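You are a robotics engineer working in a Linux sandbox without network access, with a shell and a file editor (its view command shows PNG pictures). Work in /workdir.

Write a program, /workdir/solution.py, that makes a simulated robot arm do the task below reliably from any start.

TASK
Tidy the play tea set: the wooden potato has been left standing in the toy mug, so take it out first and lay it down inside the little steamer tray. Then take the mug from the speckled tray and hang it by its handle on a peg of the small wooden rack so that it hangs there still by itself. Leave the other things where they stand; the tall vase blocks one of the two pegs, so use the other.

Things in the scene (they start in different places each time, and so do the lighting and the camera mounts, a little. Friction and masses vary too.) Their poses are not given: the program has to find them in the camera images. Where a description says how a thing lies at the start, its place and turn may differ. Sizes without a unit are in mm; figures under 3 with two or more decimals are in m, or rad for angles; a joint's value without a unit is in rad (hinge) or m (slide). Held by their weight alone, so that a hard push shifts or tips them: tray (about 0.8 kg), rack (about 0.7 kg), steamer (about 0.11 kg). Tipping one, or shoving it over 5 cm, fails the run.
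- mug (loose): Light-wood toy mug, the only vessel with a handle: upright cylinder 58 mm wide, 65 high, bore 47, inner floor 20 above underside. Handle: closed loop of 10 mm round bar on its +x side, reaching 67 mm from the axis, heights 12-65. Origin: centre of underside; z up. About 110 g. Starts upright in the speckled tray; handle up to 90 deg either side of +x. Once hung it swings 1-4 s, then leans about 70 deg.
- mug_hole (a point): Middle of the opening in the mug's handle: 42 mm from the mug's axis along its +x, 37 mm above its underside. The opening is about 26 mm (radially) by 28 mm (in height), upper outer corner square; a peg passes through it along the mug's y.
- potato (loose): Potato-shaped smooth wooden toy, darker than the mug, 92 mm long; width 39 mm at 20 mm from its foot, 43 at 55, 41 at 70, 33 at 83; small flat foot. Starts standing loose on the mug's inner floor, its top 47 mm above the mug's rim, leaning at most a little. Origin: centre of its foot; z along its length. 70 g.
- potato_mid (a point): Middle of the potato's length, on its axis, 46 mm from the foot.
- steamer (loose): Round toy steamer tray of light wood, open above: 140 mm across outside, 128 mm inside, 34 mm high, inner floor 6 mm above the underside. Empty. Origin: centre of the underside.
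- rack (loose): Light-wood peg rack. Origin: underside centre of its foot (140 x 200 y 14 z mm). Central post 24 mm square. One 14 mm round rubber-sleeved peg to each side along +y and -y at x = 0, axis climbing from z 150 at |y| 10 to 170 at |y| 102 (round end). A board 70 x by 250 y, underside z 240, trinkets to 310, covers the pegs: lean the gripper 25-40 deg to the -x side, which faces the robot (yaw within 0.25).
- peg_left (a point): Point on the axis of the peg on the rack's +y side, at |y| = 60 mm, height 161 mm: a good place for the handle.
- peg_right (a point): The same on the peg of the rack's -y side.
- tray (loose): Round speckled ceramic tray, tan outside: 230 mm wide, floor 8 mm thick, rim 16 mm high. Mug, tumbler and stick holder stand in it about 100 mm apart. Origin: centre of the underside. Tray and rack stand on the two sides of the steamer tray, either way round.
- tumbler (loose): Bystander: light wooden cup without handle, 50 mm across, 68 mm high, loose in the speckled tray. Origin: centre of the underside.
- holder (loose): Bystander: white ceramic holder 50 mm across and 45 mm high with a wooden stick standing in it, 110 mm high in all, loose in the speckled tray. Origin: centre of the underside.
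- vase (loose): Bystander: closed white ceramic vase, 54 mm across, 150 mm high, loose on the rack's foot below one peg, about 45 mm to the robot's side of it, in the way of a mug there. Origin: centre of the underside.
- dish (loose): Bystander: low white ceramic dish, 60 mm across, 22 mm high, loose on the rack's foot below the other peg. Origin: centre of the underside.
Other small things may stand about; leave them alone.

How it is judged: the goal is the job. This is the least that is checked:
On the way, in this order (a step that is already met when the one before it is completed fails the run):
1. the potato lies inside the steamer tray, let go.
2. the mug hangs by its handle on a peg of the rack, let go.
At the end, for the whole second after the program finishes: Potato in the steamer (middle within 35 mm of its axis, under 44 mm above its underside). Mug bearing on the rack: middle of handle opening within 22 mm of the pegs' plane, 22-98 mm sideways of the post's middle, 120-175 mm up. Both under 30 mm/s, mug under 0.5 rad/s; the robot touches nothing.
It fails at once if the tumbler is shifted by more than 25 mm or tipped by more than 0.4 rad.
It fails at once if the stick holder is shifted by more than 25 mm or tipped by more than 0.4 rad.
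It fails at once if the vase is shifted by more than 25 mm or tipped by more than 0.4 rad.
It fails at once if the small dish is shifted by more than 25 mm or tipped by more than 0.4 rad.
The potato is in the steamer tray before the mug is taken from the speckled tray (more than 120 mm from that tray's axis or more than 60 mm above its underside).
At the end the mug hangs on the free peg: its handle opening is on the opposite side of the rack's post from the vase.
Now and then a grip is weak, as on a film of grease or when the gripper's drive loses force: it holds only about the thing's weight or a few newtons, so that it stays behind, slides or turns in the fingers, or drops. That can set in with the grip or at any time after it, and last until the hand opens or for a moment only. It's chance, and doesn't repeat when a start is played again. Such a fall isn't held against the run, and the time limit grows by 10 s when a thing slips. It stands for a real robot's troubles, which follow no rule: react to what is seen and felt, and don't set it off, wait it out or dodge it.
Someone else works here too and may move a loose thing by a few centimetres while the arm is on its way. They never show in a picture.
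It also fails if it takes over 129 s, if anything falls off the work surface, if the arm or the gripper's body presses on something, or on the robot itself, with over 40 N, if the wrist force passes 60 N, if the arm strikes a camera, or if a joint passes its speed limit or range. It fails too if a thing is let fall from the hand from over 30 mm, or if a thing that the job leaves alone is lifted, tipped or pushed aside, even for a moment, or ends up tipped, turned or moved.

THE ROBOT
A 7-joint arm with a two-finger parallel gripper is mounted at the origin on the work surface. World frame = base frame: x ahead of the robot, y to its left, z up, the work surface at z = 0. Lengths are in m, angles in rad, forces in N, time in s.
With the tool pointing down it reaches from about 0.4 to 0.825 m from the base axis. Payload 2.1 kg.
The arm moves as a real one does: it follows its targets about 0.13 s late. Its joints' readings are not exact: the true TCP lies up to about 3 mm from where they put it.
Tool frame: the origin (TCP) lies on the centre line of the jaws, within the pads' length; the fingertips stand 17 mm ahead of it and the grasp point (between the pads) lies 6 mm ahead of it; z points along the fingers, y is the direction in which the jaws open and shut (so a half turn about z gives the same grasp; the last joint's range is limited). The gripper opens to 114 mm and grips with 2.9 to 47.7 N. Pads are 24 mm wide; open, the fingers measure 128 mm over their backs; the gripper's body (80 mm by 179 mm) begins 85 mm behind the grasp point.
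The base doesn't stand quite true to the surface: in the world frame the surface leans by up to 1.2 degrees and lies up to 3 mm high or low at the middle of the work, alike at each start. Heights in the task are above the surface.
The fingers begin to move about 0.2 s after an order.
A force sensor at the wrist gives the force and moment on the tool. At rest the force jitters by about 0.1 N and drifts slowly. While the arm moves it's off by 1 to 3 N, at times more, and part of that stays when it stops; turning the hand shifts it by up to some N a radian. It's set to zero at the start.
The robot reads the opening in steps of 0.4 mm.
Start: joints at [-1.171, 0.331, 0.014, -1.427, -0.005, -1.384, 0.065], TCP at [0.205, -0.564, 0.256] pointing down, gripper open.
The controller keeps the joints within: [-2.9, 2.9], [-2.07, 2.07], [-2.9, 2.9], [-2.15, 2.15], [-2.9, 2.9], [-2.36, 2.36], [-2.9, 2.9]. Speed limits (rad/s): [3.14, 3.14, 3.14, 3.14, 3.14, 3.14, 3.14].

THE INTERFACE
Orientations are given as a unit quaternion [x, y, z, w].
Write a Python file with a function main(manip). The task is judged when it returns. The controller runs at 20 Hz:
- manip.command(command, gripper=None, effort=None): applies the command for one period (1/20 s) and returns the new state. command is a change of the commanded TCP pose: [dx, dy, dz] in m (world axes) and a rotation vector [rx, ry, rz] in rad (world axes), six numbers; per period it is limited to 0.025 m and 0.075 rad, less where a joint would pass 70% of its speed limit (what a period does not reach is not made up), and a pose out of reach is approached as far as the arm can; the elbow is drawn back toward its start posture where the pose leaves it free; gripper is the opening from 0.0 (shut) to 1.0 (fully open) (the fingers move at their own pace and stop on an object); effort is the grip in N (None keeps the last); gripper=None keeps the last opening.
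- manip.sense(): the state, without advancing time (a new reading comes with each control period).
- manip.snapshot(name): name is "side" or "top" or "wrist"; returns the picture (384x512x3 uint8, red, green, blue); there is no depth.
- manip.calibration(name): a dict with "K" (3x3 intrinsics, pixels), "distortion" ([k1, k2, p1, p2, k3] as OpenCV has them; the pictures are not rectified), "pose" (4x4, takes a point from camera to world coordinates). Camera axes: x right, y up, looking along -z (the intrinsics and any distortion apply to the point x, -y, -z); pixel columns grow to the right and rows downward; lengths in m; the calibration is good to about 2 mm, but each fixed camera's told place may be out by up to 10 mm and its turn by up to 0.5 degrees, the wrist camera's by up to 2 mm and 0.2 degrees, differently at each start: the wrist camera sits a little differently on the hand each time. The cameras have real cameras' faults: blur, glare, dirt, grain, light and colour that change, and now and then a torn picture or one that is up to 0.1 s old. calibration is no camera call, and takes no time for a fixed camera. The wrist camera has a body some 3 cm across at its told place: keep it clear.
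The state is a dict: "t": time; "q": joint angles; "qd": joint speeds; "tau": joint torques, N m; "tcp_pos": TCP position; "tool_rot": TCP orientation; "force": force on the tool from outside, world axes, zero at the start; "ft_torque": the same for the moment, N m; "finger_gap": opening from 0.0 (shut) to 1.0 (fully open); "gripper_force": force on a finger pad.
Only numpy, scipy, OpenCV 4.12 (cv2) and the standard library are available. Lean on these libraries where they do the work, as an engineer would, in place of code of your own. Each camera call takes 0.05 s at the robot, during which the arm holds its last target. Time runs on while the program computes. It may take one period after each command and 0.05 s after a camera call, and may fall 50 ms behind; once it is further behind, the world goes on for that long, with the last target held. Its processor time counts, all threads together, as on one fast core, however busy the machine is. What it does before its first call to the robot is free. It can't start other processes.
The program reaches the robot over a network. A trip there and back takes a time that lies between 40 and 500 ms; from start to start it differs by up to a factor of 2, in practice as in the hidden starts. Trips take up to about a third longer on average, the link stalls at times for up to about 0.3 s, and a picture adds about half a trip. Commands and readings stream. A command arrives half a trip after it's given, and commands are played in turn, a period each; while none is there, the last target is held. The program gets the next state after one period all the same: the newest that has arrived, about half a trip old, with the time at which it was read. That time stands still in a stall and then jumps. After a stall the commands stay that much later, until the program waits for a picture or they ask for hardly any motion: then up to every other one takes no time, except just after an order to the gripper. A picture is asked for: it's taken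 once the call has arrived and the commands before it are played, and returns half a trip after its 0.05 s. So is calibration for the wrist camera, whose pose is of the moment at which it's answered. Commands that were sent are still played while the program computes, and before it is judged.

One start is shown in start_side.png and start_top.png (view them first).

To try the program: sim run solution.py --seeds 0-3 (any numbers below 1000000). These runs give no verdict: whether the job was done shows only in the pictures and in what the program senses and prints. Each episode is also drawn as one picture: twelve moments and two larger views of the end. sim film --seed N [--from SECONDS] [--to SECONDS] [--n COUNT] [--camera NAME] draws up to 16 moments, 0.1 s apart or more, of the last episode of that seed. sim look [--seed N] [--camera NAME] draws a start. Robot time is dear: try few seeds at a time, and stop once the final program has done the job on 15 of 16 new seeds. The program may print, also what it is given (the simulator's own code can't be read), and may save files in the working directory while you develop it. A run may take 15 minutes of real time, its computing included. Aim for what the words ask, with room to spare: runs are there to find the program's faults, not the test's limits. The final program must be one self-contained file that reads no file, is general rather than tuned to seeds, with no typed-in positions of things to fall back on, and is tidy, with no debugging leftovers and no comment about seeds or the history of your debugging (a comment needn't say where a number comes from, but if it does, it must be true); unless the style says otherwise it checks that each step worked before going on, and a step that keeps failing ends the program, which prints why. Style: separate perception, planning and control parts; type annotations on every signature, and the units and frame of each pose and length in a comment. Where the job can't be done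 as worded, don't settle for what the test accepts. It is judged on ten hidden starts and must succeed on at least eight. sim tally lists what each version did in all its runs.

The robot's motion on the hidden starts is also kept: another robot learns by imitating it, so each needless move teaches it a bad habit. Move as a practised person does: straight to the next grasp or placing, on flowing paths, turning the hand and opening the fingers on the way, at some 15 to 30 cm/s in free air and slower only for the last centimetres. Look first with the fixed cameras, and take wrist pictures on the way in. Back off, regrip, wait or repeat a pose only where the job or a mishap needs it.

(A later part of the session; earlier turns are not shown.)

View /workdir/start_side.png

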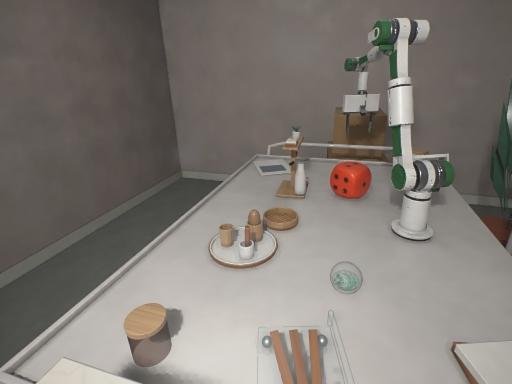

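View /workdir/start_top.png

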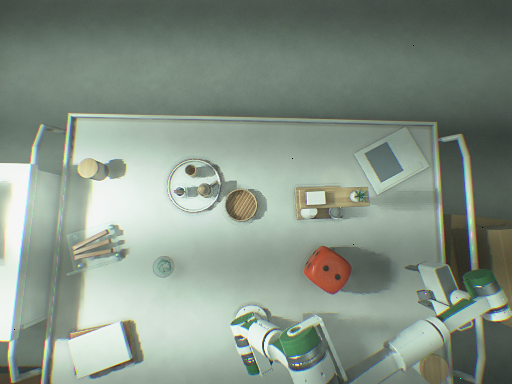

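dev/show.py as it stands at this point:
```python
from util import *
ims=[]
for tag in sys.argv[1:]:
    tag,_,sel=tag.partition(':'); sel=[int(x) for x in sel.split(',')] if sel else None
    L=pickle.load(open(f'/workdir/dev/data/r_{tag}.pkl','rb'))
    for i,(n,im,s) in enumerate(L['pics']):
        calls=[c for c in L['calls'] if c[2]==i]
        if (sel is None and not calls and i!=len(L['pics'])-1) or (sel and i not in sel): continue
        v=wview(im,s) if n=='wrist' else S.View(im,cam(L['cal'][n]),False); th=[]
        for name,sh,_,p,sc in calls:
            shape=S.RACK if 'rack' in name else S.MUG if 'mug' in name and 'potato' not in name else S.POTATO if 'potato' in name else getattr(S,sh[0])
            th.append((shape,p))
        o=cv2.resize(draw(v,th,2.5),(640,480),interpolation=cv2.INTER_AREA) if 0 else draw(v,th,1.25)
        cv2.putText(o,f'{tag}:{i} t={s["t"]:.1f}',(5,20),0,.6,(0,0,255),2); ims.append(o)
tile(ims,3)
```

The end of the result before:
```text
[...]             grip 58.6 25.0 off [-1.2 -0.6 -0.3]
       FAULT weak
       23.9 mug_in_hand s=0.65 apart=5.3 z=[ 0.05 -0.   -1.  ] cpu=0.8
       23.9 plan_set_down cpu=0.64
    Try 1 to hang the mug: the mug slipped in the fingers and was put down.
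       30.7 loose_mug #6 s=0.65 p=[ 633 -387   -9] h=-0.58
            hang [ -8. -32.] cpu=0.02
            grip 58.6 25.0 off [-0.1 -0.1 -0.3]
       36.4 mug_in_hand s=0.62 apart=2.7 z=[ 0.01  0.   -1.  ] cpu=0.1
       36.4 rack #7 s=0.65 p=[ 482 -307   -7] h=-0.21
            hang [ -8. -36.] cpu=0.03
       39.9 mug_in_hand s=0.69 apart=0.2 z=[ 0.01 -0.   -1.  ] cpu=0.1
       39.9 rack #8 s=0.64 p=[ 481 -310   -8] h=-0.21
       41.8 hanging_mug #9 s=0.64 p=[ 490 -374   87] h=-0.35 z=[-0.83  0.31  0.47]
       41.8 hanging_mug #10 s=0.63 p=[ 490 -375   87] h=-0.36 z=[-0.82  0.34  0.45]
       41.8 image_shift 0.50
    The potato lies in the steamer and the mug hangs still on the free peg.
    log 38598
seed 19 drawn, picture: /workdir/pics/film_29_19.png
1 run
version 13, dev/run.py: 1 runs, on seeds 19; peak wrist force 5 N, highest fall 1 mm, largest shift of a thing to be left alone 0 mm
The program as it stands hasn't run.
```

```bash
cd /workdir/dev; python3 show.py 38598:5,6,10; cd ..; sim film --seed 19 --from 19 --to 34 --n 16 --camera top
```

View /workdir/dev/a.png

View /workdir/pics/part_11_19.png

```text
picture: /workdir/pics/part_11_19.png
```

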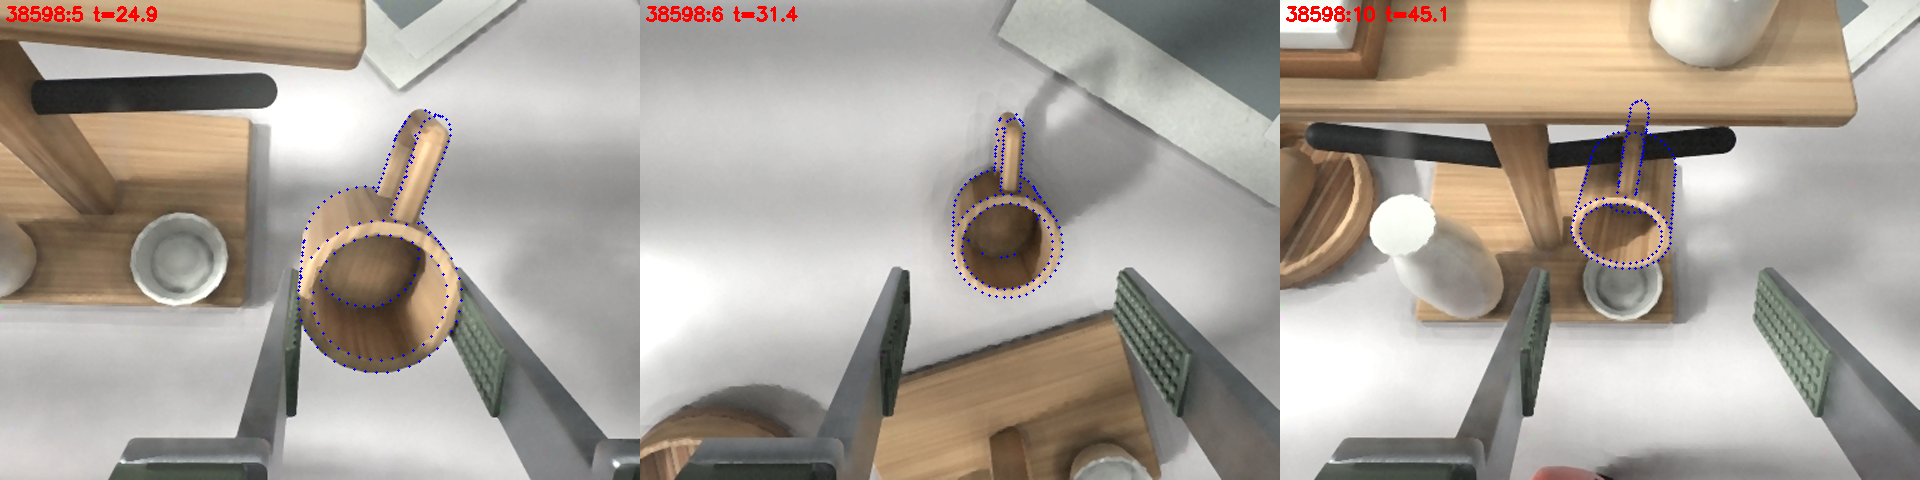

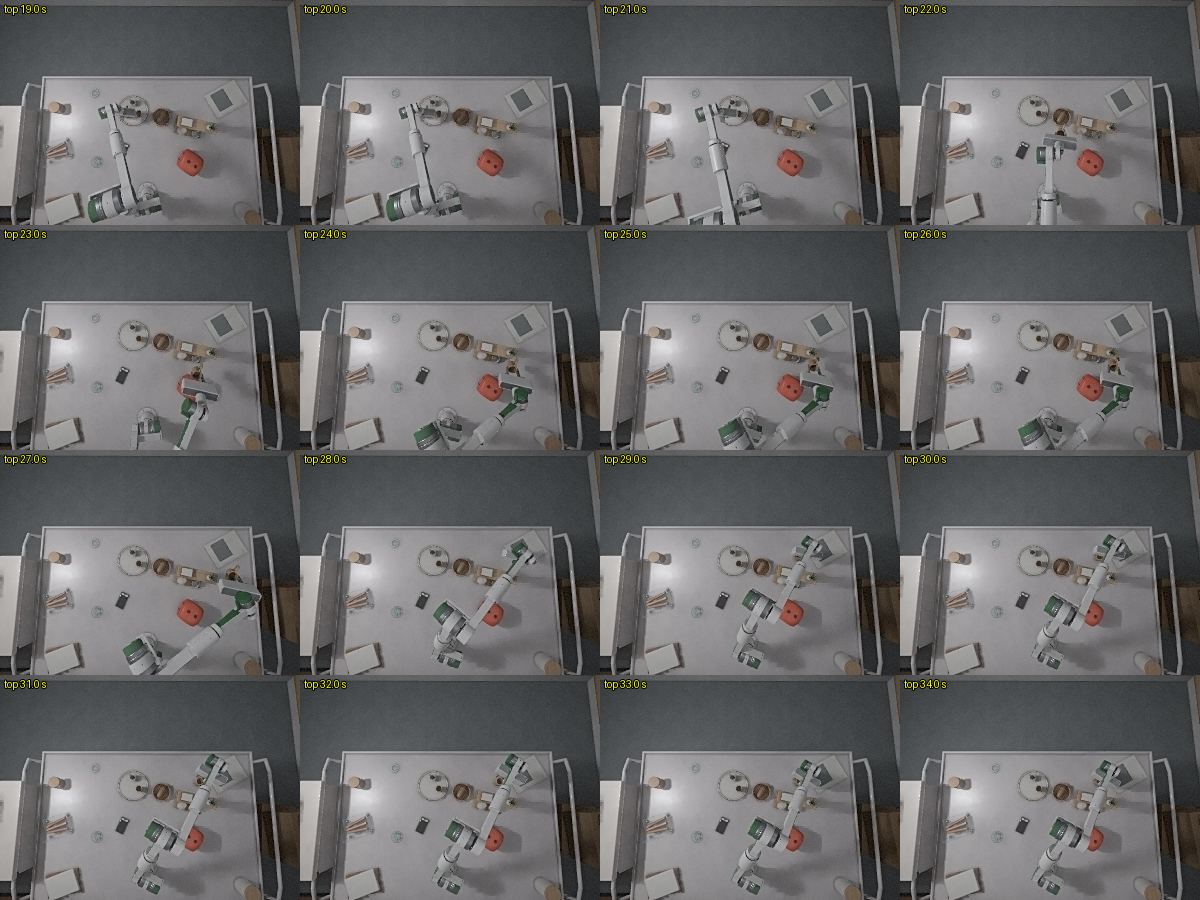

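```bash
cd /workdir/dev; echo "[]" > fault.txt; cat parts/2_scene.py parts/4_planjob.py
```

```bash
cd /workdir/dev; cat parts/6_job.py; awk 'length>120{print FILENAME": "FNR": "length}' parts/*; python3 - <<'E'
import ast,re
s=open('sol.py').read(); t=ast.parse(s)
names=[n.name for n in ast.walk(t) if isinstance(n,(ast.FunctionDef,ast.ClassDef))]+[x.id for n in t.body if isinstance(n,ast.Assign) for tg in n.targets for x in ast.walk(tg) if isinstance(x,ast.Name)]+[a.name for n in t.body if isinstance(n,(ast.Import,ast.ImportFrom)) for a in n.names]
print('unused',[n for n in names if len(re.findall(r'\b'+n+r'\b',s))<2])
for n in ast.walk(t):
    if isinstance(n,ast.FunctionDef):
        a=n.args; miss=[x.arg for x in a.args+a.kwonlyargs+([a.vararg] if a.vararg else []) if x.annotation is None and x.arg!='self']
        if miss or n.returns is None: print('annot',n.name,miss)
print('nodoc',[n.name for n in ast.walk(t) if isinstance(n,(ast.FunctionDef,ast.ClassDef)) and not ast.get_docstring(n)])
print(len(s.splitlines()))
E
```

```text


WORK_CENTRE, WORK_REACH = (0.58, 0.0), (0.28, 0.55)  # world x, y (m): the part of the table in reach
# How things lie on their sides, relative to a level place; a mug rolls until its handle props it.
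LYING_POTATO = shift(0, 0, POTATO_WIDTH / 2) @ turn(np.pi / 2 * Y) @ shift(*-POTATO_MID)
LYING_MUGS = [shift(0, 0, MUG_WIDTH / 2) @ turn(np.pi / 2 * Y) @ turn(roll * Z) @ shift(0, 0, -MUG_HEIGHT / 2)
              for roll in (-1.18, 1.18)]


@dataclass
class Scene:
    """Where the things are believed to be (world poses)."""
    tray: Array
    steamer: Array
    rack: Array
    mug: Array
    potato: Array
    tumbler: Array
    holder: Array
    free_side: int  # side of the rack (+1 or -1 along its y) whose peg the vase leaves free
    clutter: list[Placed]

    def things(self, *without: str) -> list[Placed]:
        """The things as shapes in the world, but for those named."""
        named = {"tray": [(TRAY, self.tray)], "steamer": [(STEAMER, self.steamer)],
                 "rack": [(RACK_BULK, self.rack), *ornaments(self.rack, self.free_side)],
                 "pegs": [(PEGS, self.rack)], "mug": [(MUG, self.mug)], "potato": [(POTATO, self.potato)],
                 "tumbler": [(TUMBLER, self.tumbler)], "holder": [(HOLDER_BULK, self.holder)],
                 "clutter": self.clutter}
        return [thing for name, things in named.items() if name not in without for thing in things]

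    def correct(self, tray: Array) -> None:
        """Take the top camera's error out of every pose, given the tray's true pose."""
        error = shift(*(tray - self.tray)[:3, 3])
        for name in ("tray", "steamer", "rack", "mug", "potato", "tumbler", "holder"):
            setattr(self, name, error @ getattr(self, name))

    def floor(self, points: Array) -> Array:
        """World z (m) of whatever a thing would rest on below world points (n, 3)."""
        def within(pose: Array, radius: float) -> Array:
            return np.linalg.norm(points[:, :2] - pose[:2, 3], axis=1) < radius

        on_foot = np.all(np.abs(apply(inverse(self.rack), points)[:, :2]) < [0.07, 0.10], axis=1)
        return surface_height(points[:, 0], points[:, 1]) + np.select(
            [within(self.tray, 0.11), within(self.steamer, 0.064), on_foot],
            [TRAY_FLOOR, STEAMER_FLOOR, RACK_FOOT])

    def places_round(self, centre: Array, radius: float, step: float) -> Array:
        """Offsets (world, m) from a point to the resting places round it."""
        offsets = grid(radius, radius, step)
        offsets[:, 2] = self.floor(centre + offsets) - centre[2]
        return offsets

    def move_mug(self, mug: Array) -> None:
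        """Take a new pose for the mug. If that is the tumbler's place, the two were mixed up."""
        if np.linalg.norm((mug - self.tumbler)[:3, 3]) < 0.035:
            self.tumbler = self.mug
        self.mug = mug

    def potato_in_mug(self) -> bool:
        foot = apply(inverse(self.mug), self.potato[:3, 3])
        return bool(np.linalg.norm(foot - MUG_FLOOR * Z) < 0.02 and self.potato[2, 2] > 0.9)

    def mug_stands(self) -> bool:
        return bool(self.mug[2, 2] > 0.7)

    def potato_lies_in_steamer(self) -> bool:
        """Whether the potato is flat on the steamer's floor, with no end propped on the rim."""
        points = apply(inverse(self.steamer) @ self.potato, POTATO.points)
        return bool(np.linalg.norm(points[:, :2], axis=1).max() < 0.068 and points[:, 2].max() < 0.062)


def ornaments(rack: Array, free_side: int) -> list[Placed]:
    """The vase and the dish on the rack's foot."""
    return [(VASE, rack @ shift(-0.042, -0.061 * free_side, RACK_FOOT)),
            (DISH, rack @ shift(-0.042, 0.056 * free_side, RACK_FOOT))]


def on_wood(view: View, point: Array, offsets: Array) -> Array:
    """Those offsets (world, m) that put a world point on wood colour in the picture."""
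    pixels = view.camera.project(point + offsets)
    return offsets[view.contains(pixels) & (view.wood[view.index(pixels)] > 0.2)]


def is_close(view: View, pose: Array) -> bool:
    """Whether a picture was taken from near a pose, as by the wrist camera."""
    return bool(np.linalg.norm((view.camera.pose - pose)[:3, 3]) < 0.6)


def slack_for(view: View, near: Array) -> int:
    """Pixels by which a coarse search may miss an edge near a pose."""
    return 3 if is_close(view, near) else 1


def open_places(view: View, scene: Scene, near: Array, radius: float, *without: str) -> Array:
    """Offsets (world, m) from `near` to resting places within `radius` (m) that look like wood,
    are not hidden by the rack, and are not taken by any thing but those named."""
    pixel = np.linalg.norm((view.camera.pose - near)[:3, 3]) / view.camera.matrix[0, 0]  # m
    places = scene.places_round(near[:3, 3], radius, max(slack_for(view, near) * pixel, 0.002))
    places = on_wood(view, apply(near, 0.03 * Z), places)
    for shape, pose in scene.things("tray", *without):
        places = places[shape.distance(apply(inverse(pose), apply(near, 0.017 * Z) + places)) > 0.015]
    return places[in_sight(apply(near, 0.03 * Z) + places, view.camera.pose[:3, 3], [(RACK_BULK, scene.rack)])]


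def turns_of(pose: Array, angles: Iterable[float]) -> list[Array]:
    return [pose @ turn(angle * Z) for angle in angles]


def ornament_scores(view: View, rack: Array, free_side: int, slack: int, others: Sequence[Placed]) -> list[float]:
    """How well a picture shows the vase and the dish, if the peg on that side is the free one."""
    return [float(likeness(view, shape, pose, grid(0.006, 0.006, 0.002), slack, [(RACK, rack), *others]).max())
            for shape, pose in ornaments(rack, free_side)]


def vase_evidence(view: View, rack: Array) -> float:
    """How much better a fixed camera's picture fits a free peg on the rack's +y side than on its -y side."""
    return sum(ornament_scores(view, rack, 1, 0, [])) - sum(ornament_scores(view, rack, -1, 0, []))


def vase_blocks(view: View, scene: Scene, others: Sequence[Placed]) -> bool:
    """Whether a wrist picture shows the vase, not the dish, under the peg that is taken to be free."""
    dish = ornament_scores(view, scene.rack, scene.free_side, 2, others)[1]
    vase = ornament_scores(view, scene.rack, -scene.free_side, 2, others)[0]
    return vase > max(dish + 0.1, SURE)


def find_clutter(top: View) -> list[Placed]:
    """Large, strongly coloured things on the table, each taken to be as high as it is wide."""
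    clutter = []
    for contour in cv2.findContours(top.colourful.astype(np.uint8), cv2.RETR_EXTERNAL, cv2.CHAIN_APPROX_NONE)[0]:
        if cv2.contourArea(contour) > 300:
            points = top.camera.at_height(contour[:, 0], 0.08)[:, :2].astype(np.float32)
            (x, y), sides, angle = cv2.minAreaRect(points)
            if x > 0.15 and abs(y) < 0.7:  # the robot's own colours show outside these limits
                a, b = np.array(sides) / 2
                clutter.append((box((-a, -b, 0), (a, b, min(sides)), False, 0.02),
                                standing(x, y, yaw=np.radians(angle))))
    return clutter


def find_bare_places(top: View) -> Array:
    """World points (n, 3; m) of the table round which the top picture shows nothing for a hand's breadth."""
    centre = standing(*WORK_CENTRE)
    places = centre[:3, 3] + grid(*WORK_REACH, 0.03)
    ring = np.vstack([grid(0.06, 0.06, 0.005) + height * Z for height in (0.0, 0.04)])
    pixels = top.camera.project(places[:, None] + ring)
    marked = np.maximum(top.edge_maps(0).max(axis=0), top.wood) > 0.3
    return places[np.mean(marked[top.index(pixels)] | ~top.contains(pixels), axis=1) < 0.02]


def survey_steamer(top: View) -> Sighting:
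    centre = standing(*WORK_CENTRE)
    places = on_wood(top, centre[:3, 3], grid(*WORK_REACH, 0.006))
    return best_fit(top, STEAMER, search(top, STEAMER, [centre], places, 1), ROUND_SPREAD, capture=2)


def survey_tray_things(top: View, tray: Array) -> dict[str, Sighting]:
    """Mug, tumbler and holder in the top picture. The first two look alike, so they go as a pair."""
    floor, places = tray @ shift(0, 0, TRAY_FLOOR), grid(0.085, 0.085, 0.003)

    def beside(shape: Shape, *taken: Sighting) -> Sighting:
        apart = [np.linalg.norm(floor[:3, 3] + places - other.pose[:3, 3], axis=1) for other in taken]
        free = places[np.all(np.abs(np.array(apart) - 0.1) < 0.03, axis=0)]
        return best_fit(top, shape, search(top, shape, [floor], free, 0), ROUND_SPREAD, capture=1.5)

    pairs, left = [], on_wood(top, apply(floor, 0.1 * Z), places)
    for _ in range(2):
        starts = search(top, FULL_MUG, turns_of(floor, np.arange(-1.8, 1.81, 0.18)), left, 0, keep=2)
        mug = best_fit(top, FULL_MUG, starts, TURNED_SPREAD, capture=1.5)
        pairs.append((mug, beside(TUMBLER, mug)))
        left = left[np.linalg.norm(floor[:3, 3] + left - mug.pose[:3, 3], axis=1) > 0.05]
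    mug, tumbler = max(pairs, key=lambda pair: pair[0].score + pair[1].score)
    return {"mug": mug, "tumbler": tumbler, "holder": beside(HOLDER, mug, tumbler)}


def survey(top: View) -> tuple[Scene, float]:
    """Find everything in the top picture; also returns the lowest score of the main things."""
    centre, places = standing(*WORK_CENTRE), grid(*WORK_REACH, 0.007)
    tray = best_fit(top, TRAY, search(top, TRAY, [centre], places, 1), ROUND_SPREAD, capture=2)
    steamer = survey_steamer(top)
    for other, room in ((tray, 0.2), (steamer, 0.14)):
        places = places[np.linalg.norm(centre[:3, 3] + places - other.pose[:3, 3], axis=1) > room]
    starts = search(top, RACK_FRAME, turns_of(centre, np.arange(-0.27, 0.28, 0.09)),
                    on_wood(top, apply(centre, 0.25 * Z), places), 1, keep=3)
    found = {"tray": tray, "steamer": steamer, "rack": best_fit(top, RACK, starts, TURNED_SPREAD, capture=2),
             **survey_tray_things(top, tray.pose)}
    scene = Scene(potato=found["mug"].pose @ shift(0, 0, MUG_FLOOR), clutter=find_clutter(top), free_side=1,
                  **{name: sighting.pose for name, sighting in found.items()})
    return scene, min(found[name].score for name in ("tray", "steamer", "rack", "mug"))


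def side_vase_evidence(side: View, scene: Scene, error: float = 0.035) -> float:
    """`vase_evidence` from the side camera, whose aim may be out by `error` (m) at the rack."""
    across = grid(error, error, 0.003)[:, :2] @ side.camera.pose[:3, :2].T
    return vase_evidence(side, search(side, RACK, [scene.rack], across, 0, tile=1.0)[0])


def find_round(view: View, shape: Shape, near: Array, radius: float, others: Sequence[Placed]) -> Sighting:
    """Find an upright round thing within `radius` (m) of a pose, in a wrist picture."""
    starts = search(view, shape, [near], grid(radius, radius, 0.003), 3, others, keep=1 + (radius > 0.02))
    return best_fit(view, shape, starts, ROUND_SPREAD, others, capture=4)


def find_mug(view: View, scene: Scene, body: Shape, centre: Array, radius: float,
             others: Sequence[Placed]) -> Sighting:
    """Find the upright mug within `radius` (m) of a world point: first its body, then its handle."""
    near = standing(*centre[:2], yaw=heading(scene.mug))
    places = open_places(view, scene, near, radius, "mug", "tumbler", "holder",
                         *(["potato"] if body is FULL_MUG_BODY else []))
    sightings = []
    for start in search(view, body, [near], places, slack_for(view, near), others, keep=4):
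        upright = fit(view, body, start, ROUND_SPREAD, others, capture=4).pose
        for angles in (np.arange(-0.2, 0.21, 0.1), np.arange(-np.pi, np.pi, 0.1)):
            hiding = [(body, upright), *others]
            turned = search(view, HANDLE, turns_of(upright, angles), HERE, 3, hiding)[0]
            whole = fit(view, body + HANDLE, turned, TURNED_SPREAD, others, capture=3)
            handle = likeness(view, HANDLE, whole.pose, HERE, 2, hiding)[0]
            sightings.append(Sighting(whole.pose, min(whole.score, handle + 0.1)))
            if sightings[-1].score > SURE:
                return sightings[-1]
    return best_of(sightings)


def find_potato_in_mug(view: View, mug: Array, others: Sequence[Placed]) -> Sighting:
    """The potato stands on the mug's floor, but may lean."""
    return fit(view, POTATO, mug @ shift(0, 0, MUG_FLOOR), (0.001, 0.001, 0.0005, 0.03, 0.03, 0),
               [(MUG, mug), *others], capture=4)


def find_lying(view: View, shape: Shape, rests: Sequence[Array], near: Array, places: Array,
               yaws: Iterable[float], others: Sequence[Placed]) -> Sighting:
    """Find a thing that lies in one of its `rests`, at one of `yaws` (rad) and `places` (m) from `near`."""
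    slack = slack_for(view, near)
    return best_of(
        best_fit(view, shape, search(view, shape, [pose @ rest for pose in turns_of(near, yaws)], places, slack,
                                     others, 4, 0.4), (0.01, 0.01, 0.002, 0.05, 0.05, 0.2), others, slack + 1,
                 inverse(rest) @ shift(0, 0, 0.025))
        for rest in rests)


def find_laid_potato(view: View, scene: Scene, others: Sequence[Placed]) -> Sighting:
    """Find the potato where it was just laid, or has rolled to."""
    near = standing(*apply(scene.potato, POTATO_MID)[:2])
    yaws = np.arctan2(scene.potato[1, 2], scene.potato[0, 2]) + np.array([-0.15, 0, 0.15])
    return find_lying(view, POTATO, [LYING_POTATO], near, open_places(view, scene, near, 0.02, "potato", "steamer"),
                      yaws, [(STEAMER, scene.steamer), *others])


def find_loose_potato(view: View, scene: Scene, centre: Array, radius: float, others: Sequence[Placed]) -> Sighting:
    """Find the potato, lying or standing, within `radius` (m) of a world point."""
    near, hiding = standing(*centre[:2]), [(STEAMER, scene.steamer), *others]
    places = open_places(view, scene, near, radius, "potato", "steamer")
    shape = PLAIN_POTATO if is_close(view, near) else POTATO
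    starts = search(view, shape, [near], places, slack_for(view, near), hiding)
    return best_of([find_lying(view, shape, [LYING_POTATO], near, places, np.arange(0, np.pi, np.pi / 12), hiding),
                    best_fit(view, shape, starts, ROUND_SPREAD, hiding, 4)])


def mug_apart(first: Array, second: Array) -> float:
    """How far (m) the ends of the mug's axis differ between two of its poses."""
    ends = np.outer([0, MUG_HEIGHT], Z)
    return float(np.linalg.norm(apply(first, ends) - apply(second, ends), axis=1).max())


def fit_mug_freely(view: View, starts: Iterable[Array], spread: Sequence[float], about: Array, rolls: Array,
                   others: Sequence[Placed]) -> Sighting:
    """Fit the mug's body from each start, then its handle at the likeliest of some `rolls` (rad)."""
    sightings, bodies = [], []
    for start in starts:
        body = fit(view, MUG_BODY, start, (*spread[:5], 0), others, 4, about).pose
        if all(mug_apart(body, other) > 0.002 for other in bodies):
            bodies.append(body)
            rolled = search(view, HANDLE, turns_of(body, rolls), HERE, 5, [(MUG_BODY, body), *others])[0]
< truncated lines 275-454 >
... that has the held potato just above the steamer's floor, and its tilt (rad) then."""
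    hand = attitude(0.0, lean)
    axis = (hand @ held)[:3, 2]
    tilt = float(np.arcsin(min(abs(axis[2]), 1.0)))
    # A potato that is let go tilted topples about its low end, so that end is set off centre.
    toward_low_end = -np.sign(axis[2]) * unit(axis * [1, 1, 0])
    middle = scene.steamer[:3, 3] + toward_low_end * 0.034 * (1 - np.cos(tilt))
    middle += 0.006 * hand[:3, 2] * [1, 1, 0]  # and leaning fingers get more room at the rim
    hand = putting(hand, apply(held, POTATO_MID), middle)
    lowest = apply(hand @ held, POTATO.skin[:, 0, :3])[:, 2].min()
    return raised(hand, scene.steamer[2, 3] + STEAMER_FLOOR + LAY_GAP - lowest), tilt


def plan_lay(scene: Scene, start: Array, held: Array, level: bool = True) -> Array:
    """The hand pose that puts the held potato in the steamer: as `level` as the arm allows,
    or else with the least turn of the hand."""
    room = Room([(STEAMER, scene.steamer), *padded(scene.things("steamer", "potato"), 0.008)], lay_opening(held))
    about = shift(*scene.steamer[:3, 3])
    yaws = np.r_[yaws_round(scene.steamer[:3, 3], 1.4), row_of(start)[3]]
    turns = np.array([about @ turn(yaw * Z) @ inverse(about) for yaw in yaws])
    levels, tilts = zip(*(lay_pose(scene, held, lean) for lean in np.radians(np.arange(-50, 41, 5))))
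    lays = np.vstack([turns @ level for level in levels])
    steps = rows_of(lays) - row_of(start) + [0, 0, LAY_STAND_OFF, 0, 0, 0]
    costs = (8 * level * np.maximum(np.repeat(tilts, len(yaws)), 0.07)
             + row_time(steps) + 0.1 * np.abs(steps[:, 3:]).sum(axis=1))

    def candidates() -> Iterable[tuple[Array, float]]:
        for k in np.argsort(costs)[:200]:
            # A hand that is already turned right keeps its turn even if there is less room.
            bonus = 0.002 if np.abs(steps[k, 3:]).max() < 0.02 else 0.0
            yield lays[k], room.gap(between(lays[k], raised(lays[k], LAY_STAND_OFF), 3)) + bonus

    return first_clear(candidates(), TIGHT, 0.001, "no room to lay the potato in the steamer")


def choose_grasp(options: Sequence[tuple[float, Grasp]], start: Array, near: Sequence[Placed],
                 bystanders: Sequence[Placed], why: str) -> Grasp:
    """Of (cost, grasp) options, the cheapest and nearest that leaves room to come in, shut and lift.
    Bystanders get a wide berth if that can be had."""
    def turned_right(grasp: Grasp) -> bool:
        return bool(np.linalg.norm((row_of(grasp.hand) - row_of(start))[3:]) < 0.02)

    def effort(option: tuple[float, Grasp]) -> float:
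        return option[0] + travel_time(start, option[1].stand_off) - turned_right(option[1])

    grasps = [grasp for _, grasp in sorted(options, key=effort)]

    def candidates() -> Iterable[tuple[Grasp, float]]:
        for pad in (0.012, 0.002):
            rooms = {(opening, width): Room([*near, *padded(bystanders, pad)], np.linspace(width, opening, 3))
                     for opening, width in {(grasp.opening, grasp.width) for grasp in grasps}}
            for grasp in grasps:
                room = rooms[grasp.opening, grasp.width]
                gap = room.gap([grasp.hand])
                if gap > 0:
                    gap = room.gap([*between(grasp.hand, grasp.stand_off, 5), raised(grasp.hand, 0.05)])
                # A hand that is already turned right keeps its turn even if there is less room.
                yield grasp, gap * (2 if turned_right(grasp) else 1)

    return first_clear(candidates(), TIGHT, 0.002, why)


def plan_potato_grasp(scene: Scene, start: Array) -> Grasp:
    """A standing potato is taken at 45 deg, so that a quarter turn lays it flat. A lying one has
    most likely rolled against something, so it is taken by its ends if there is room."""
    axis, options = scene.potato[:3, 2], []
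    if abs(axis[2]) > 0.7:
        point = apply(scene.potato, POTATO_MID + np.sign(axis[2]) * (POTATO_GRIP_POINT - POTATO_MID))
        onward = np.arctan2(scene.steamer[1, 3], scene.steamer[0, 3])
        for yaw in np.r_[yaws_round(point), row_of(start)[3]]:
            hand = putting(attitude(yaw, np.pi / 4), GRASP_POINT - 0.002 * Z, point)
            options.append((0.4 * abs(yaw - onward), Grasp(hand, POTATO_OPENING, POTATO_WIDTH)))
    else:
        along = np.arctan2(axis[1], axis[0])
        for half, lean in itertools.product((0, np.pi), degrees(0, -20, 20, -35, 35)):
            for off, opening in itertools.product((0, -0.006, 0.006), (FULL_OPENING, POTATO_LENGTH + 0.010)):
                hand = putting(attitude(wrap(along + half + np.pi / 2), lean), GRASP_POINT + off * X,
                               apply(scene.potato, POTATO_MID) + 0.004 * Z)
                options.append((2 * abs(lean) + 200 * abs(off) - 50 * (opening - FULL_OPENING),
                                Grasp(hand, opening, POTATO_LENGTH)))
            for off, opening in itertools.product((0, -0.014, 0.014, -0.026, 0.026), (POTATO_OPENING, 0.056)):
                hand = putting(attitude(wrap(along + half), lean), GRASP_POINT,
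                               apply(scene.potato, POTATO_MID + (0.004 + off) * Z) + 0.004 * Z)
                options.append((3 + abs(lean) + 40 * abs(off) - 50 * (opening - POTATO_OPENING),
                                Grasp(hand, opening, POTATO_WIDTH)))
    near = [(MUG, scene.mug), (STEAMER, scene.steamer), (TRAY, scene.tray)]
    return choose_grasp(options, start, near, scene.things("mug", "potato", "steamer", "tray"),
                        "no room to grasp the potato")


def plan_rescue_grasp(scene: Scene, start: Array) -> Grasp:
    """Any grasp across a fallen or cornered mug.

    A lying mug is best taken slanting in from its rim's side, so that it can be stood up, with the
    jaws rolled a little to keep one finger above the handle.
    """
    point = apply(scene.mug, 0.041 * Z) + 0.003 * Z
    if scene.mug_stands():
        hands = [(2 * abs(lean), attitude(yaw, lean)) for yaw in yaws_round(point)
                 for lean in degrees(0, 20, 35, 50, -20, -35) if abs(np.sin(yaw - heading(scene.mug))) < 0.7]
    else:
        along = float(np.arctan2(-scene.mug[1, 2], -scene.mug[0, 2]))  # from rim to underside
        handle_side = np.sign(scene.mug[:3, 0] @ turn(along * Z)[:3, 1])
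        hands = [(5 * abs(lean - np.pi / 4) + 5 * abs(roll - 0.2),
                  attitude(wrap(along + (flip < 0) * np.pi), flip * lean, flip * handle_side * roll))
                 for lean, roll, flip in itertools.product(degrees(45, 37, 30, 53, 15, 0, -15, -30),
                                                           degrees(10, 16, 4), (1, -1))]
    options = [(cost, Grasp(putting(hand, GRASP_POINT, point), 0.074, MUG_WIDTH)) for cost, hand in hands]
    near = [(HANDLE, scene.mug), (STEAMER, scene.steamer), (TRAY, scene.tray)]
    return choose_grasp(options, start, near, scene.things("mug", "steamer", "tray"), "no room to grasp the mug")


def plan_set_down(scene: Scene, start: Array, held: Array, places: Array) -> list[Leg]:
    """Legs that put the held mug on one of some world points, fit to be grasped anew:
    standing, or if the fingers point too little toward its underside for that, lying crosswise."""
    radii = np.linalg.norm(places[:, :2], axis=1)
    if held[2, 2] < -0.4:
        mugs = [standing(*place[:2], SET_GAP, yaw) for place in places[(radii > 0.44) & (radii < 0.76)]
                for yaw in yaws_round(place, 1.6)]
    else:
        mugs = [standing(*place[:2], SET_GAP, np.arctan2(place[1], place[0]) + yaw) @ rest
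                for place in places[(radii > 0.5) & (radii < 0.7)] for yaw in (-1.6, 1.6) for rest in LYING_MUGS]
    hands = np.reshape(mugs, (-1, 4, 4)) @ inverse(held)
    hands = hands[np.minimum(reach_margin(hands), reach_margin(shift(0, 0, STAND_OFF) @ hands)) > 0.05]
    steps = rows_of(hands) - row_of(start)
    hands = hands[np.argsort(row_time(steps) + 0.2 * np.abs(steps[:, 3]))[:300]]
    room, tried = Room(scene.things("mug"), MUG_WIDTH, (MUG, held)), []
    for pad in (0.045, 0.02):
        roomy = Room(padded(scene.things("mug"), pad), MUG_OPENING, (MUG, held))
        for hand in hands[roomy.gaps(hands, roomy.few_points) > 0.003]:
            above = raised(hand, 0.05)
            if (all(travel_time(hand, other) > 0.5 for other in tried)
                    and roomy.gap([hand, above, raised(hand, 0, STAND_OFF)]) > 0.003):
                tried.append(hand)
                with contextlib.suppress(JobFailed):  # no way there: try another place
                    way = room.lift_and_route(start, 0.04, above) if start[2, 3] < 0.08 else room.route(start, above)
                    return [*way, (raised(hand, 0.015), BRISK), (hand, SLOW)]
    raise JobFailed("no room to put the mug down")


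def plan_mug_grasp(scene: Scene, start: Array) -> Grasp:
    """A grasp across the mug's body. For hanging it has to be from above, with the camera over
    the handle; where that can't be had, any grasp will do."""
    point = apply(scene.mug, MUG_GRIP_POINT)
    things = padded(scene.things("mug"), 0.004)

    def candidates() -> Iterable[tuple[Grasp, float]]:
        for lean, opening in itertools.product(degrees(0, 10, -10, 20, -20), (MUG_OPENING, 0.072)):
            grasp = Grasp(putting(scene.mug @ attitude(0.0, lean), GRASP_POINT, point), opening, MUG_WIDTH)
            yield grasp, Room(things, opening).gap(between(grasp.hand, grasp.stand_off, 4))

    if scene.mug_stands():
        with contextlib.suppress(JobFailed):
            return first_clear(candidates(), TIGHT, -0.002, "no room over the mug")
    return plan_rescue_grasp(scene, start)


def fit_to_hang(held: Array) -> bool:
    """Whether a mug at this pose in the tool frame has its handle on the camera's side."""
    return bool(held[0, 0] > 0.9 and abs(held[1, 0]) < 0.15)


@dataclass
class Hanging:
    """Hand poses that thread the handle on the free peg."""
    entry: Array    # the handle's opening just off the peg's tip
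    through: Array  # the opening centred on the peg, at its seat
    seated: Array   # lowered until the handle all but rests on the peg
    away: Array     # drawn back, with the fingers clear of the hanging mug


def plan_hanging(scene: Scene, held: Array) -> Hanging:
    """Thread the held mug on the free peg. The more the hand leans, the less the mug will swing."""
    side, hole = scene.free_side, apply(held, MUG_HOLE)
    things = [(PEGS, scene.rack), *padded(scene.things("pegs", "mug"), 0.004)]
    loaded, opened = Room(things, MUG_WIDTH, (MUG, held)), Room(things, MUG_OPENING)
    peg = apply(scene.rack, np.array([peg_point(side, r) for r in np.linspace(0.03, 0.10, 36)]))
    # Near the base the arm's reach is eased by rolling the hand toward the post or away from it,
    # and by starting at the peg's tip with some more roll or yaw.
    leans, rolls, extra_roll, extra_yaw = np.array(np.meshgrid(
        degrees(40, 36, 32, 28, 25, 22, 20), degrees(8, 0, 15, 22, 28, -7, -14),
        degrees(0, 8, -10), degrees(0, 10, 18))).reshape(4, -1)

    def threaded(reach: float, roll: Array, yaw: Array) -> Array:
        hands = poses_of(np.column_stack([np.zeros((len(roll), 3)), heading(scene.rack) - side * yaw,
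                                          side * roll, -leans]))
        hands[:, :3, 3] = apply(scene.rack, peg_point(side, reach)) - hands[:, :3, :3] @ hole
        return hands

    entries, throughs = threaded(PEG_ENTRY, rolls + extra_roll, extra_yaw), threaded(PEG_SEAT, rolls, 0 * rolls)
    spare = np.minimum(reach_margin(entries), reach_margin(throughs) + 0.02)
    costs = (-leans + 3 * (rolls + extra_roll / 2 - 0.14) ** 2 + 0.3 * np.abs(extra_roll) + 0.5 * extra_yaw
             + 2 * np.maximum(0.08 - spare, 0))
    order = np.argsort(costs)
    order = order[(spare[order] > 0.005) & (reach_margin(throughs[order]) > 0)][:40]

    def candidates() -> Iterable[tuple[Hanging, float]]:
        for entry, through in zip(entries[order], throughs[order]):
            seated = through
            for _ in range(7):
                lower = raised(seated, -0.001)
                if MUG.distance(apply(inverse(lower @ held), peg)).min() > PEG_RADIUS + 0.004:
                    seated = lower
            away = raised(seated, 0.005, 0.075)
            gap = min(loaded.gap(between(entry, through, 4)), opened.gap(between(seated, away, 4)))
            yield Hanging(entry, through, seated, away), gap

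    return first_clear(candidates(), 0.003, -0.002, "the free peg is out of the arm's reach")


def plan_rack_view(scene: Scene, held: Array, entry: Array, camera: Camera) -> Array:
    """A hand pose near `entry` from which the wrist camera (posed in the tool frame) sees the free
    peg, clear of the rack by more than the rack's pose may be out."""
    side = scene.free_side
    steps = np.array(np.meshgrid(  # from the entry: rack x, y, z (m); yaw, roll, less lean (rad)
        -np.arange(0.04, 0.15, 0.02), side * np.array([0, 0.03, 0.06]), np.arange(0, 0.13, 0.03),
        degrees(0, -15, 15, -30, 30), degrees(0, -12, 12), degrees(-6, 0, 6, 12))).reshape(6, -1).T
    steps = steps[np.argsort(np.linalg.norm(steps * [1, 1, 1, 0.2, 0.2, 0.2], axis=1))]
    hands = poses_of(row_of(entry) + np.hstack([steps[:, :3] @ scene.rack[:3, :3].T, steps[:, 3:]]))
    peg = apply(scene.rack, np.array([peg_point(side, reach) for reach in (0.065, 0.11)]))
    off_centre = np.abs(camera.project((peg - hands[:, None, :3, 3]) @ hands[:, :3, :3]) - camera.matrix[:2, 2])
    hands = hands[np.all(off_centre < camera.matrix[:2, 2] - 25, axis=(1, 2))]
    hands = hands[reach_margin(hands) > 0.02]
    sight_lines = np.linspace(peg[None], (hands @ camera.pose)[:, None, :3, 3], 24, axis=2)[:, :, 4:]
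    hands = hands[RACK_BULK.distance(apply(inverse(scene.rack), sight_lines), 0.01).min(axis=(1, 2)) > 0.005]
    room = Room(scene.things("mug"), MUG_WIDTH, (MUG, held))

    def candidates() -> Iterable[tuple[Array, float]]:
        for hand in hands[:60]:
            if in_sight(peg, (hand @ camera.pose)[:3, 3], [(MUG, hand @ held)]).all():
                yield hand, min(room.gap([hand]), room.gap(between(hand, entry, 7)[1:-1]) + 0.018)

    return first_clear(candidates(), 0.028, 0.012, "no pose in reach shows the free peg")


def plan_lookout(scene: Scene, point: Array, opening: float) -> Array:
    """A hand pose from which the wrist camera looks down on the table round a world point."""
    room = Room(scene.things(), opening)
    yaw = float(np.arctan2(point[1], point[0]))
    radius = np.clip(np.hypot(point[0], point[1]), 0.48, 0.75)
    hands = (turn(yaw * Z) @ shift(radius - back, 0, height) @ attitude(0, lean)
             for height in (0.24, 0.30, 0.38) for back in (0.04, 0.10, 0.16) for lean in degrees(12, 0))
    return first_clear(((hand, room.gap([hand])) for hand in hands), 0.035, 0.02, "no room to look round")
```

```text


# ======================================================================================
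# The job
# ======================================================================================

POTATO_GRIP, MUG_GRIP = 20.0, 25.0  # N
TRIES = 4                           # of a step, before the program gives up

Finder = Callable[[View, Array, float, list[Placed]], Sighting]  # picture, centre, radius, what hides


class Job:
    """The steps of the job. Each one checks its result and raises Mishap if it went wrong."""

    def __init__(self, robot: Robot) -> None:
        self.robot = robot
        self.scene = self.first_look()
        self.corrected = False             # whether the wrist camera has checked the top camera
        self.mug_emptied = False           # whether the potato is known to be out of the mug
        self.lost_at: Array | None = None  # world point near which the thing in work went missing

    def run(self) -> None:
        for step, purpose in ((self.stow_potato, "lay the potato in the steamer"),
                              (self.hang_mug, "hang the mug")):
            for tries in itertools.count(1):
                try:
                    step()
                    break
                except Mishap as mishap:
                    print(f"Try {tries} to {purpose}: {mishap}.")
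                    if tries == TRIES:
                        raise JobFailed(f"could not {purpose} in {TRIES} tries") from mishap
        print("The potato lies in the steamer and the mug hangs still on the free peg.")

    def first_look(self) -> Scene:
        scene, score = survey(self.robot.first_picture)
        for _ in range(2):
            if score < 0.3:
                scene, score = max((scene, score), survey(self.robot.look_from("top")), key=lambda s: s[1])
        if score < 0.18:
            raise JobFailed("the top camera does not show tray, steamer, rack and mug")
        evidence = vase_evidence(self.robot.first_picture, scene.rack)
        if abs(evidence) < 0.2:
            evidence += side_vase_evidence(self.robot.look_from("side"), scene)
        scene.free_side = 1 if evidence > 0 else -1
        return scene

    # ---- shared by both things ----

    def hand_in(self, view: View) -> list[Placed]:
        """The fingers, as they hide part of a wrist picture."""
        return [(fingers(self.robot.opening), self.robot.seen_from(view))]

    def see(self, find: Callable[[View], Sighting], settle: float = 0.25) -> tuple[Sighting, View]:
        """Find a thing in a wrist picture; in a second one if the first is poor."""
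        view = self.robot.look(settle)
        seen = find(view), view
        if seen[0].score < FAINT + 0.05:
            view = self.robot.look(0.0)
            seen = max(seen, (find(view), view), key=lambda pair: pair[0].score)
        return seen

    def check_neighbours(self, view: View) -> None:
        """Take the places of the tumbler and the holder from a wrist picture that shows them well."""
        for name, shape in (("tumbler", TUMBLER), ("holder", HOLDER)):
            seen = find_round(view, shape, getattr(self.scene, name), 0.018, self.hand_in(view))
            if seen.score > 0.4:
                setattr(self.scene, name, seen.pose)

    def travel(self, end: Array, opening: float) -> None:
        """Take the empty hand to a pose, setting the fingers on the way."""
        robot = self.robot
        things = padded(self.scene.things(), 0.0 if self.corrected else 0.012)
        room = Room(things, max(opening, robot.opening))
        if room.gap([robot.hand]) < 0.015 and robot.hand[2, 3] < 0.1:  # still among the things
            robot.move(room.lift_and_route(robot.hand, 0.045, end), opening, delay=0.35)
        elif travel_time(robot.hand, end) > 0.02:
            robot.move(room.route(robot.hand, end), opening)

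    def take(self, grasp: Grasp, grip: float) -> None:
        """From the stand-off, bring the fingers round a thing and order them shut with a `grip` (N)."""
        aside = np.linalg.norm((inverse(grasp.hand) @ self.robot.hand)[:2, 3])
        lined_up = [(raised(grasp.hand, 0, 0.065), BRISK)] if aside > 0.015 else []
        self.robot.move([*lined_up, (raised(grasp.hand, 0, 0.03), BRISK), (grasp.hand, SLOW)], grasp.opening)
        self.robot.order_fingers(0.0, grip)

    def check_grip(self, grasp: Grasp) -> None:
        """The fingers have to stop at the thing's width; else they open and draw back."""
        robot = self.robot
        gap = robot.await_fingers()
        if not grasp.width - 0.009 < gap < grasp.width + 0.004:
            robot.order_fingers(grasp.opening)
            robot.await_fingers()
            robot.move([(grasp.stand_off, BRISK)])
            if gap < 0.01:
                self.mug_emptied, self.lost_at = True, grasp.hand[:3, 3]
            raise Mishap(f"the fingers stopped at {gap * 1000:.0f} mm")

    def carry(self, legs: Sequence[Leg], width: float, name: str) -> None:
        """Move a held thing of this `width` (m), and stop if it leaves the fingers."""
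        start = self.robot.hand[:3, 3]
        if not self.robot.move(legs, guard=self.robot.drops(width)):
            place = self.robot.state["tcp_pos"]
            if np.linalg.norm((place - start)[:2]) > 0.04:  # else it is about where it was taken
                self.lost_at = place
            raise Mishap(f"the {name} slipped out of the fingers")

    def check_held(self, width: float, name: str) -> None:
        if self.robot.drops(width)(self.robot.state):
            self.lost_at = self.robot.state["tcp_pos"]
            raise Mishap(f"the {name} slipped out of the fingers")

    def look_for(self, find: Finder, name: str) -> Array:
        """Find a lost thing: as new wood in the top picture, or else from above where it went
        missing. The arm hides part of the table, so it moves to one side and the other if need be."""
        robot, place, best = self.robot, self.lost_at, best_of([])
        self.lost_at = None
        robot.settle(0.6)
        for swing in np.sign(place[1]) * np.array([0.0, -0.45, 0.4]):
            top = robot.look_from("top").keep_new_wood(robot.first_picture)
            far = find(top, standing(*WORK_CENTRE)[:3, 3], WORK_REACH[1], [])
            if far.score > FAINT and (swing or np.linalg.norm((far.pose[:3, 3] - place)[:2]) > 0.06):
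                return far.pose
            over = apply(turn(swing * Z), place)
            self.travel(plan_lookout(self.scene, over, POTATO_OPENING), POTATO_OPENING)
            view = robot.look()
            self.check_neighbours(view)
            steamer = find_round(view, STEAMER, self.scene.steamer, 0.05, self.hand_in(view))
            if steamer.score > SURE:
                self.scene.steamer = steamer.pose
            best = best_of([best, find(view, over, 0.25, self.hand_in(view))])
            if best.score > SURE:
                break
        if best.score < FAINT:
            raise JobFailed(f"the {name} is nowhere to be seen")
        return best.pose

    # ---- the potato ----

    def find_full_mug(self, view: View, others: list[Placed]) -> Sighting:
        """Find the mug near where it was, and the potato in it; the sighting is the potato's."""
        mug = find_mug(view, self.scene, FULL_MUG_BODY, self.scene.mug[:3, 3], 0.06, others)
        if mug.score < FAINT:  # the top camera may have taken the tumbler for it
            mug = find_mug(view, self.scene, FULL_MUG_BODY, self.scene.mug[:3, 3], 0.14, others)
            if mug.score < SURE:
                return best_of([])
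        self.scene.move_mug(mug.pose)
        potato = find_potato_in_mug(view, mug.pose, others)
        return Sighting(potato.pose, min(potato.score, mug.score + 0.05))

    def find_lost_potato(self, view: View, centre: Array, radius: float, others: list[Placed]) -> Sighting:
        """Find the potato within `radius` (m) of a world point. An empty mug looks much like
        a full one, so the mug is tried last, and not at all once it was felt to be empty."""
        loose = find_loose_potato(view, self.scene, centre, radius, others)
        if loose.score > SURE or self.mug_emptied or not is_close(view, self.scene.mug):
            return loose
        inside = self.find_full_mug(view, others)
        return best_of([loose, Sighting(inside.pose, min(inside.score, SURE))])

    def approach_potato(self) -> Grasp:
        """Go to the stand-off before the potato and find it from there."""
        robot, scene = self.robot, self.scene

        def find(view: View) -> Sighting:
            others = self.hand_in(view)
            if not self.corrected:
                tray = find_round(view, TRAY, scene.tray, 0.03, others)
                if tray.score > FAINT:
                    scene.correct(tray.pose)
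                    self.corrected = True
            if scene.potato_in_mug():
                return self.find_full_mug(view, others)
            mug = find_mug(view, scene, MUG_BODY, scene.mug[:3, 3], 0.03, others)
            if mug.score > SURE:
                scene.mug = mug.pose
            return find_loose_potato(view, scene, apply(scene.potato, POTATO_MID), 0.06, others)

        grasp = plan_potato_grasp(scene, robot.hand)
        for _ in range(TRIES):
            self.travel(grasp.stand_off, grasp.opening)
            seen, view = self.see(find)
            if seen.score < FAINT:
                self.lost_at = apply(scene.potato, POTATO_MID)
                raise Mishap("the potato is not where it was")
            scene.potato = seen.pose
            self.check_neighbours(view)
            grasp = plan_potato_grasp(scene, robot.hand)
            if travel_time(robot.hand, grasp.stand_off) < 0.25:
                return grasp
        raise Mishap("the potato does not stay put")

    def stow_potato(self) -> None:
        scene = self.scene
        if self.lost_at is not None:
            scene.potato = self.look_for(self.find_lost_potato, "potato")
            if scene.potato_lies_in_steamer():
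                return
        grasp = self.approach_potato()
        if scene.potato_lies_in_steamer():
            return
        self.take(grasp, POTATO_GRIP)
        held = gripped_potato(grasp, scene.potato)
        lay = plan_lay(scene, raised(grasp.hand, 0.07), held)
        room = Room(scene.things("potato"), grasp.width, (POTATO, held))
        legs = room.lift_and_route(grasp.hand, 0.065, raised(lay, LAY_STAND_OFF))
        self.check_grip(grasp)
        self.carry(legs, grasp.width, "potato")
        self.mug_emptied = True
        self.lay_down(held, grasp.width)

    def lay_down(self, held: Array, width: float) -> None:
        """From above the steamer, lay the potato, `held` at a `width` (m), in it and let go."""
        robot, scene = self.robot, self.scene
        turns = 0  # of the potato in the fingers; one that keeps turning is put in as it hangs
        for _ in range(TRIES):
            steamer, view = self.see(lambda view: find_round(
                view, STEAMER, scene.steamer, 0.06, [*self.hand_in(view), (POTATO, robot.seen_from(view) @ held)]))
            self.check_held(width, "potato")
            if steamer.score < FAINT:
                scene.steamer = survey_steamer(robot.look_from("top")).pose
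            else:
                scene.steamer = steamer.pose
            in_hand = find_potato_in_hand(view, robot.seen_from(view), held, self.hand_in(view))
            if in_hand.score > FAINT:
                before, held = held, inverse(robot.seen_from(view)) @ in_hand.pose
                turns += before[:3, 2] @ held[:3, 2] < np.cos(0.25)
            lay = plan_lay(scene, robot.hand, held, turns < 2)
            above = raised(lay, LAY_STAND_OFF)
            if steamer.score >= FAINT and travel_time(robot.hand, above) < 0.25:
                break
            self.carry(Room(scene.things("potato"), width, (POTATO, held)).route(robot.hand, above),
                       width, "potato")
        else:
            raise JobFailed("the potato can't be lined up with the steamer")
        aside = np.linalg.norm((above - robot.hand)[:2, 3])
        lined_up = [(raised(lay, 0.05), BRISK)] if aside > 0.01 else []
        self.carry([*lined_up, (raised(lay, 0.02), BRISK), (lay, SLOW)], width, "potato")
        robot.order_fingers(lay_opening(held))
        robot.hold(0.45)
        scene.potato = lay @ held
        was_level = abs(scene.potato[2, 2]) < 0.5
        view = robot.look(0.0)
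        seen = find_laid_potato(view, scene, self.hand_in(view))
        if seen.score > FAINT:
            scene.potato = seen.pose
        if not (was_level and seen.score > FAINT and scene.potato_lies_in_steamer()):
            self.lost_at = scene.steamer[:3, 3]
            raise Mishap("the potato is not seen to lie in the steamer")

    # ---- the mug ----

    def approach_mug(self) -> Grasp:
        """Go to the stand-off before the mug and find it from there."""
        robot, scene = self.robot, self.scene
        grasp = plan_mug_grasp(scene, robot.hand)
        for _ in range(TRIES):
            self.travel(grasp.stand_off, grasp.opening)
            seen, view = self.see(lambda view: find_loose_mug(view, scene, scene.mug[:3, 3], 0.06,
                                                              self.hand_in(view)))
            if seen.score < FAINT:
                self.lost_at = scene.mug[:3, 3]
                raise Mishap("the mug is not where it was")
            scene.mug = seen.pose
            self.check_neighbours(view)
            grasp = plan_mug_grasp(scene, robot.hand)
            if travel_time(robot.hand, grasp.stand_off) < 0.35:
                return grasp
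        raise Mishap("the mug does not stay put")

    def set_down(self, held: Array) -> None:
        """Put the held mug on a bare part of the table, let go and draw back."""
        robot, scene = self.robot, self.scene
        self.carry(plan_set_down(scene, robot.hand, held, find_bare_places(robot.first_picture)), MUG_WIDTH, "mug")
        scene.mug = raised(robot.hand @ held, -SET_GAP)
        robot.order_fingers(MUG_OPENING)
        robot.hold(0.4)
        robot.move([(raised(robot.hand, 0, 0.06), BRISK)])

    def hang_mug(self) -> None:
        robot, scene = self.robot, self.scene
        if self.lost_at is not None:
            scene.mug = self.look_for(lambda view, *where: find_loose_mug(view, scene, *where), "mug")
        for _ in range(3):
            grasp = self.approach_mug()
            self.take(grasp, MUG_GRIP)
            held = gripped_mug(grasp, scene.mug)
            if fit_to_hang(held):
                break
            self.check_grip(grasp)
            self.set_down(held)
        else:
            raise Mishap("the mug can't be grasped so as to hang it")
        room = Room(scene.things("mug"), MUG_WIDTH, (MUG, held))
        legs = room.lift_and_route(robot.hand, 0.035, self.rack_view(held))
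        self.check_grip(grasp)
        self.carry(legs, MUG_WIDTH, "mug")
        self.let_hang(self.thread(held))

    def rack_view(self, held: Array) -> Array:
        entry = plan_hanging(self.scene, held).entry
        return plan_rack_view(self.scene, held, entry, self.robot.camera("wrist", self.robot.mount))

    def find_held_mug(self, view: View, held: Array) -> Sighting:
        self.check_held(MUG_WIDTH, "mug")
        return find_mug_in_hand(view, self.robot.seen_from(view), held,
                                [*self.hand_in(view), (RACK, self.scene.rack)])

    def check_mug_sits(self, gripped: Array) -> tuple[Array, View]:
        """The mug's pose in the tool frame, from a new picture. If it has slipped from where it
        was `gripped`, the grip is not to be trusted, so it is put down for a fresh one."""
        seen, view = self.see(lambda view: self.find_held_mug(view, gripped), 0.4)
        held = inverse(self.robot.seen_from(view)) @ seen.pose
        if mug_apart(gripped, held) > 0.009 or gripped[:3, 0] @ held[:3, 0] < np.cos(0.2):
            self.set_down(held)
            raise Mishap("the mug slipped in the fingers and was put down")
        return held, view

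    def thread(self, gripped: Array) -> Hanging:
        """From the pose that shows the free peg, slide the handle onto it."""
        robot, scene = self.robot, self.scene
        for _ in range(TRIES):
            held, view = self.check_mug_sits(gripped)
            located = self.locate_peg(view, held)
            room = Room(scene.things("mug"), MUG_WIDTH, (MUG, held))
            if located:
                hanging, outward = plan_hanging(scene, held), scene.free_side * scene.rack[:3, 1]
                legs = [*room.route(robot.hand, hanging.entry, 0.015, BRISK),
                        (hanging.through, SLOW), (hanging.seated, SLOW)]
                arrived = robot.move(legs, guard=robot.feels(outward))
                if self.handle_is_on(robot.look(0.0 if arrived else 0.25), held):
                    return hanging
                print("The handle is not on the peg; drawing back to look again.")
                if (hanging.entry - robot.hand)[:3, 3] @ outward > 0:
                    robot.move([(hanging.entry, SLOW)])
            self.carry(room.route(robot.hand, self.rack_view(held), 0.02, BRISK), MUG_WIDTH, "mug")
        raise JobFailed("the handle can't be brought onto the peg")

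    def locate_peg(self, view: View, held: Array) -> bool:
        """Take the rack's pose from a wrist picture; False if another look is needed."""
        scene = self.scene
        others = [*self.hand_in(view), (MUG, self.robot.seen_from(view) @ held)]
        rack = find_rack(view, scene, others)
        if rack.score < FAINT:
            return False
        scene.rack = rack.pose
        if vase_blocks(view, scene, others):
            print("The vase blocks this peg after all; going to the other.")
            scene.free_side = -scene.free_side
            return False
        return True

    def handle_is_on(self, view: View, held: Array) -> bool:
        """Whether a picture shows the peg well through the handle, or the mug is gone from the fingers."""
        robot, scene = self.robot, self.scene
        if robot.drops(MUG_WIDTH)(robot.state):
            return True  # the look at the hanging mug will tell where it went
        seen = self.find_held_mug(view, held)
        mug = seen.pose if seen.score > FAINT else robot.seen_from(view) @ held
        rack = find_rack(view, scene, [*self.hand_in(view), (MUG, mug)])
        if rack.score > FAINT:
            scene.rack = rack.pose
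        return peg_through_handle(scene, mug, 0.085)

    def let_hang(self, hanging: Hanging) -> None:
        """Let go, draw back, and watch until the mug hangs still."""
        robot, scene = self.robot, self.scene
        robot.order_fingers(MUG_OPENING)
        robot.hold(0.3)
        robot.move([(hanging.away, BRISK)])
        robot.settle(2.0)
        before, misses = None, 0
        for _ in range(10):
            view = robot.look(0.0)
            seen = find_hanging_mug(view, scene, self.hand_in(view))
            if seen.score > FAINT and peg_through_handle(scene, seen.pose):
                if before is not None and image_shift(before, view, MUG, seen.pose) < 0.8:
                    return
            elif (misses := misses + 1) == 4:
                break
            before = view
        self.lost_at = apply(scene.rack, np.array([-0.08, scene.free_side * 0.08, 0.0]))
        raise Mishap("the mug is not seen to hang still on the peg")


def main(manip: Any) -> None:
    try:
        Job(Robot(manip)).run()
    except JobFailed as failure:
        print(f"Stopped: {failure}.")
unused ['__add__', 'annotations', 'numpy']
nodoc ['unit', 'wrap', 'inverse', 'no_points', 'no_links', 'Camera', 'thinned', 'Sighting', 'best_of', 'best_fit', 'turns_of', 'survey_steamer', 'rows_of', 'row_of', 'ball', 'travel_time', 'between', 'degrees', 'Grasp', 'main', '__add__', 'solid', 'solid', 'solid', 'moved', 'solid', 'spaced', '__init__', 'contains', 'mean_over', 'pose_at', 'potato_in_mug', 'mug_stands', 'beside', 'angle_about', '__init__', 'stand_off', 'candidates', 'turned_right', 'effort', 'candidates', 'candidates', 'threaded', 'candidates', 'candidates', '__init__', 'hold', 'order_fingers', 'camera', '__init__', 'run', 'first_look', 'check_held', 'stow_potato', 'hang_mug', 'rack_view', 'find_held_mug', 'within', 'candidates', 'lack', 'judged', 'candidates', 'guard', 'find']
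2060
```

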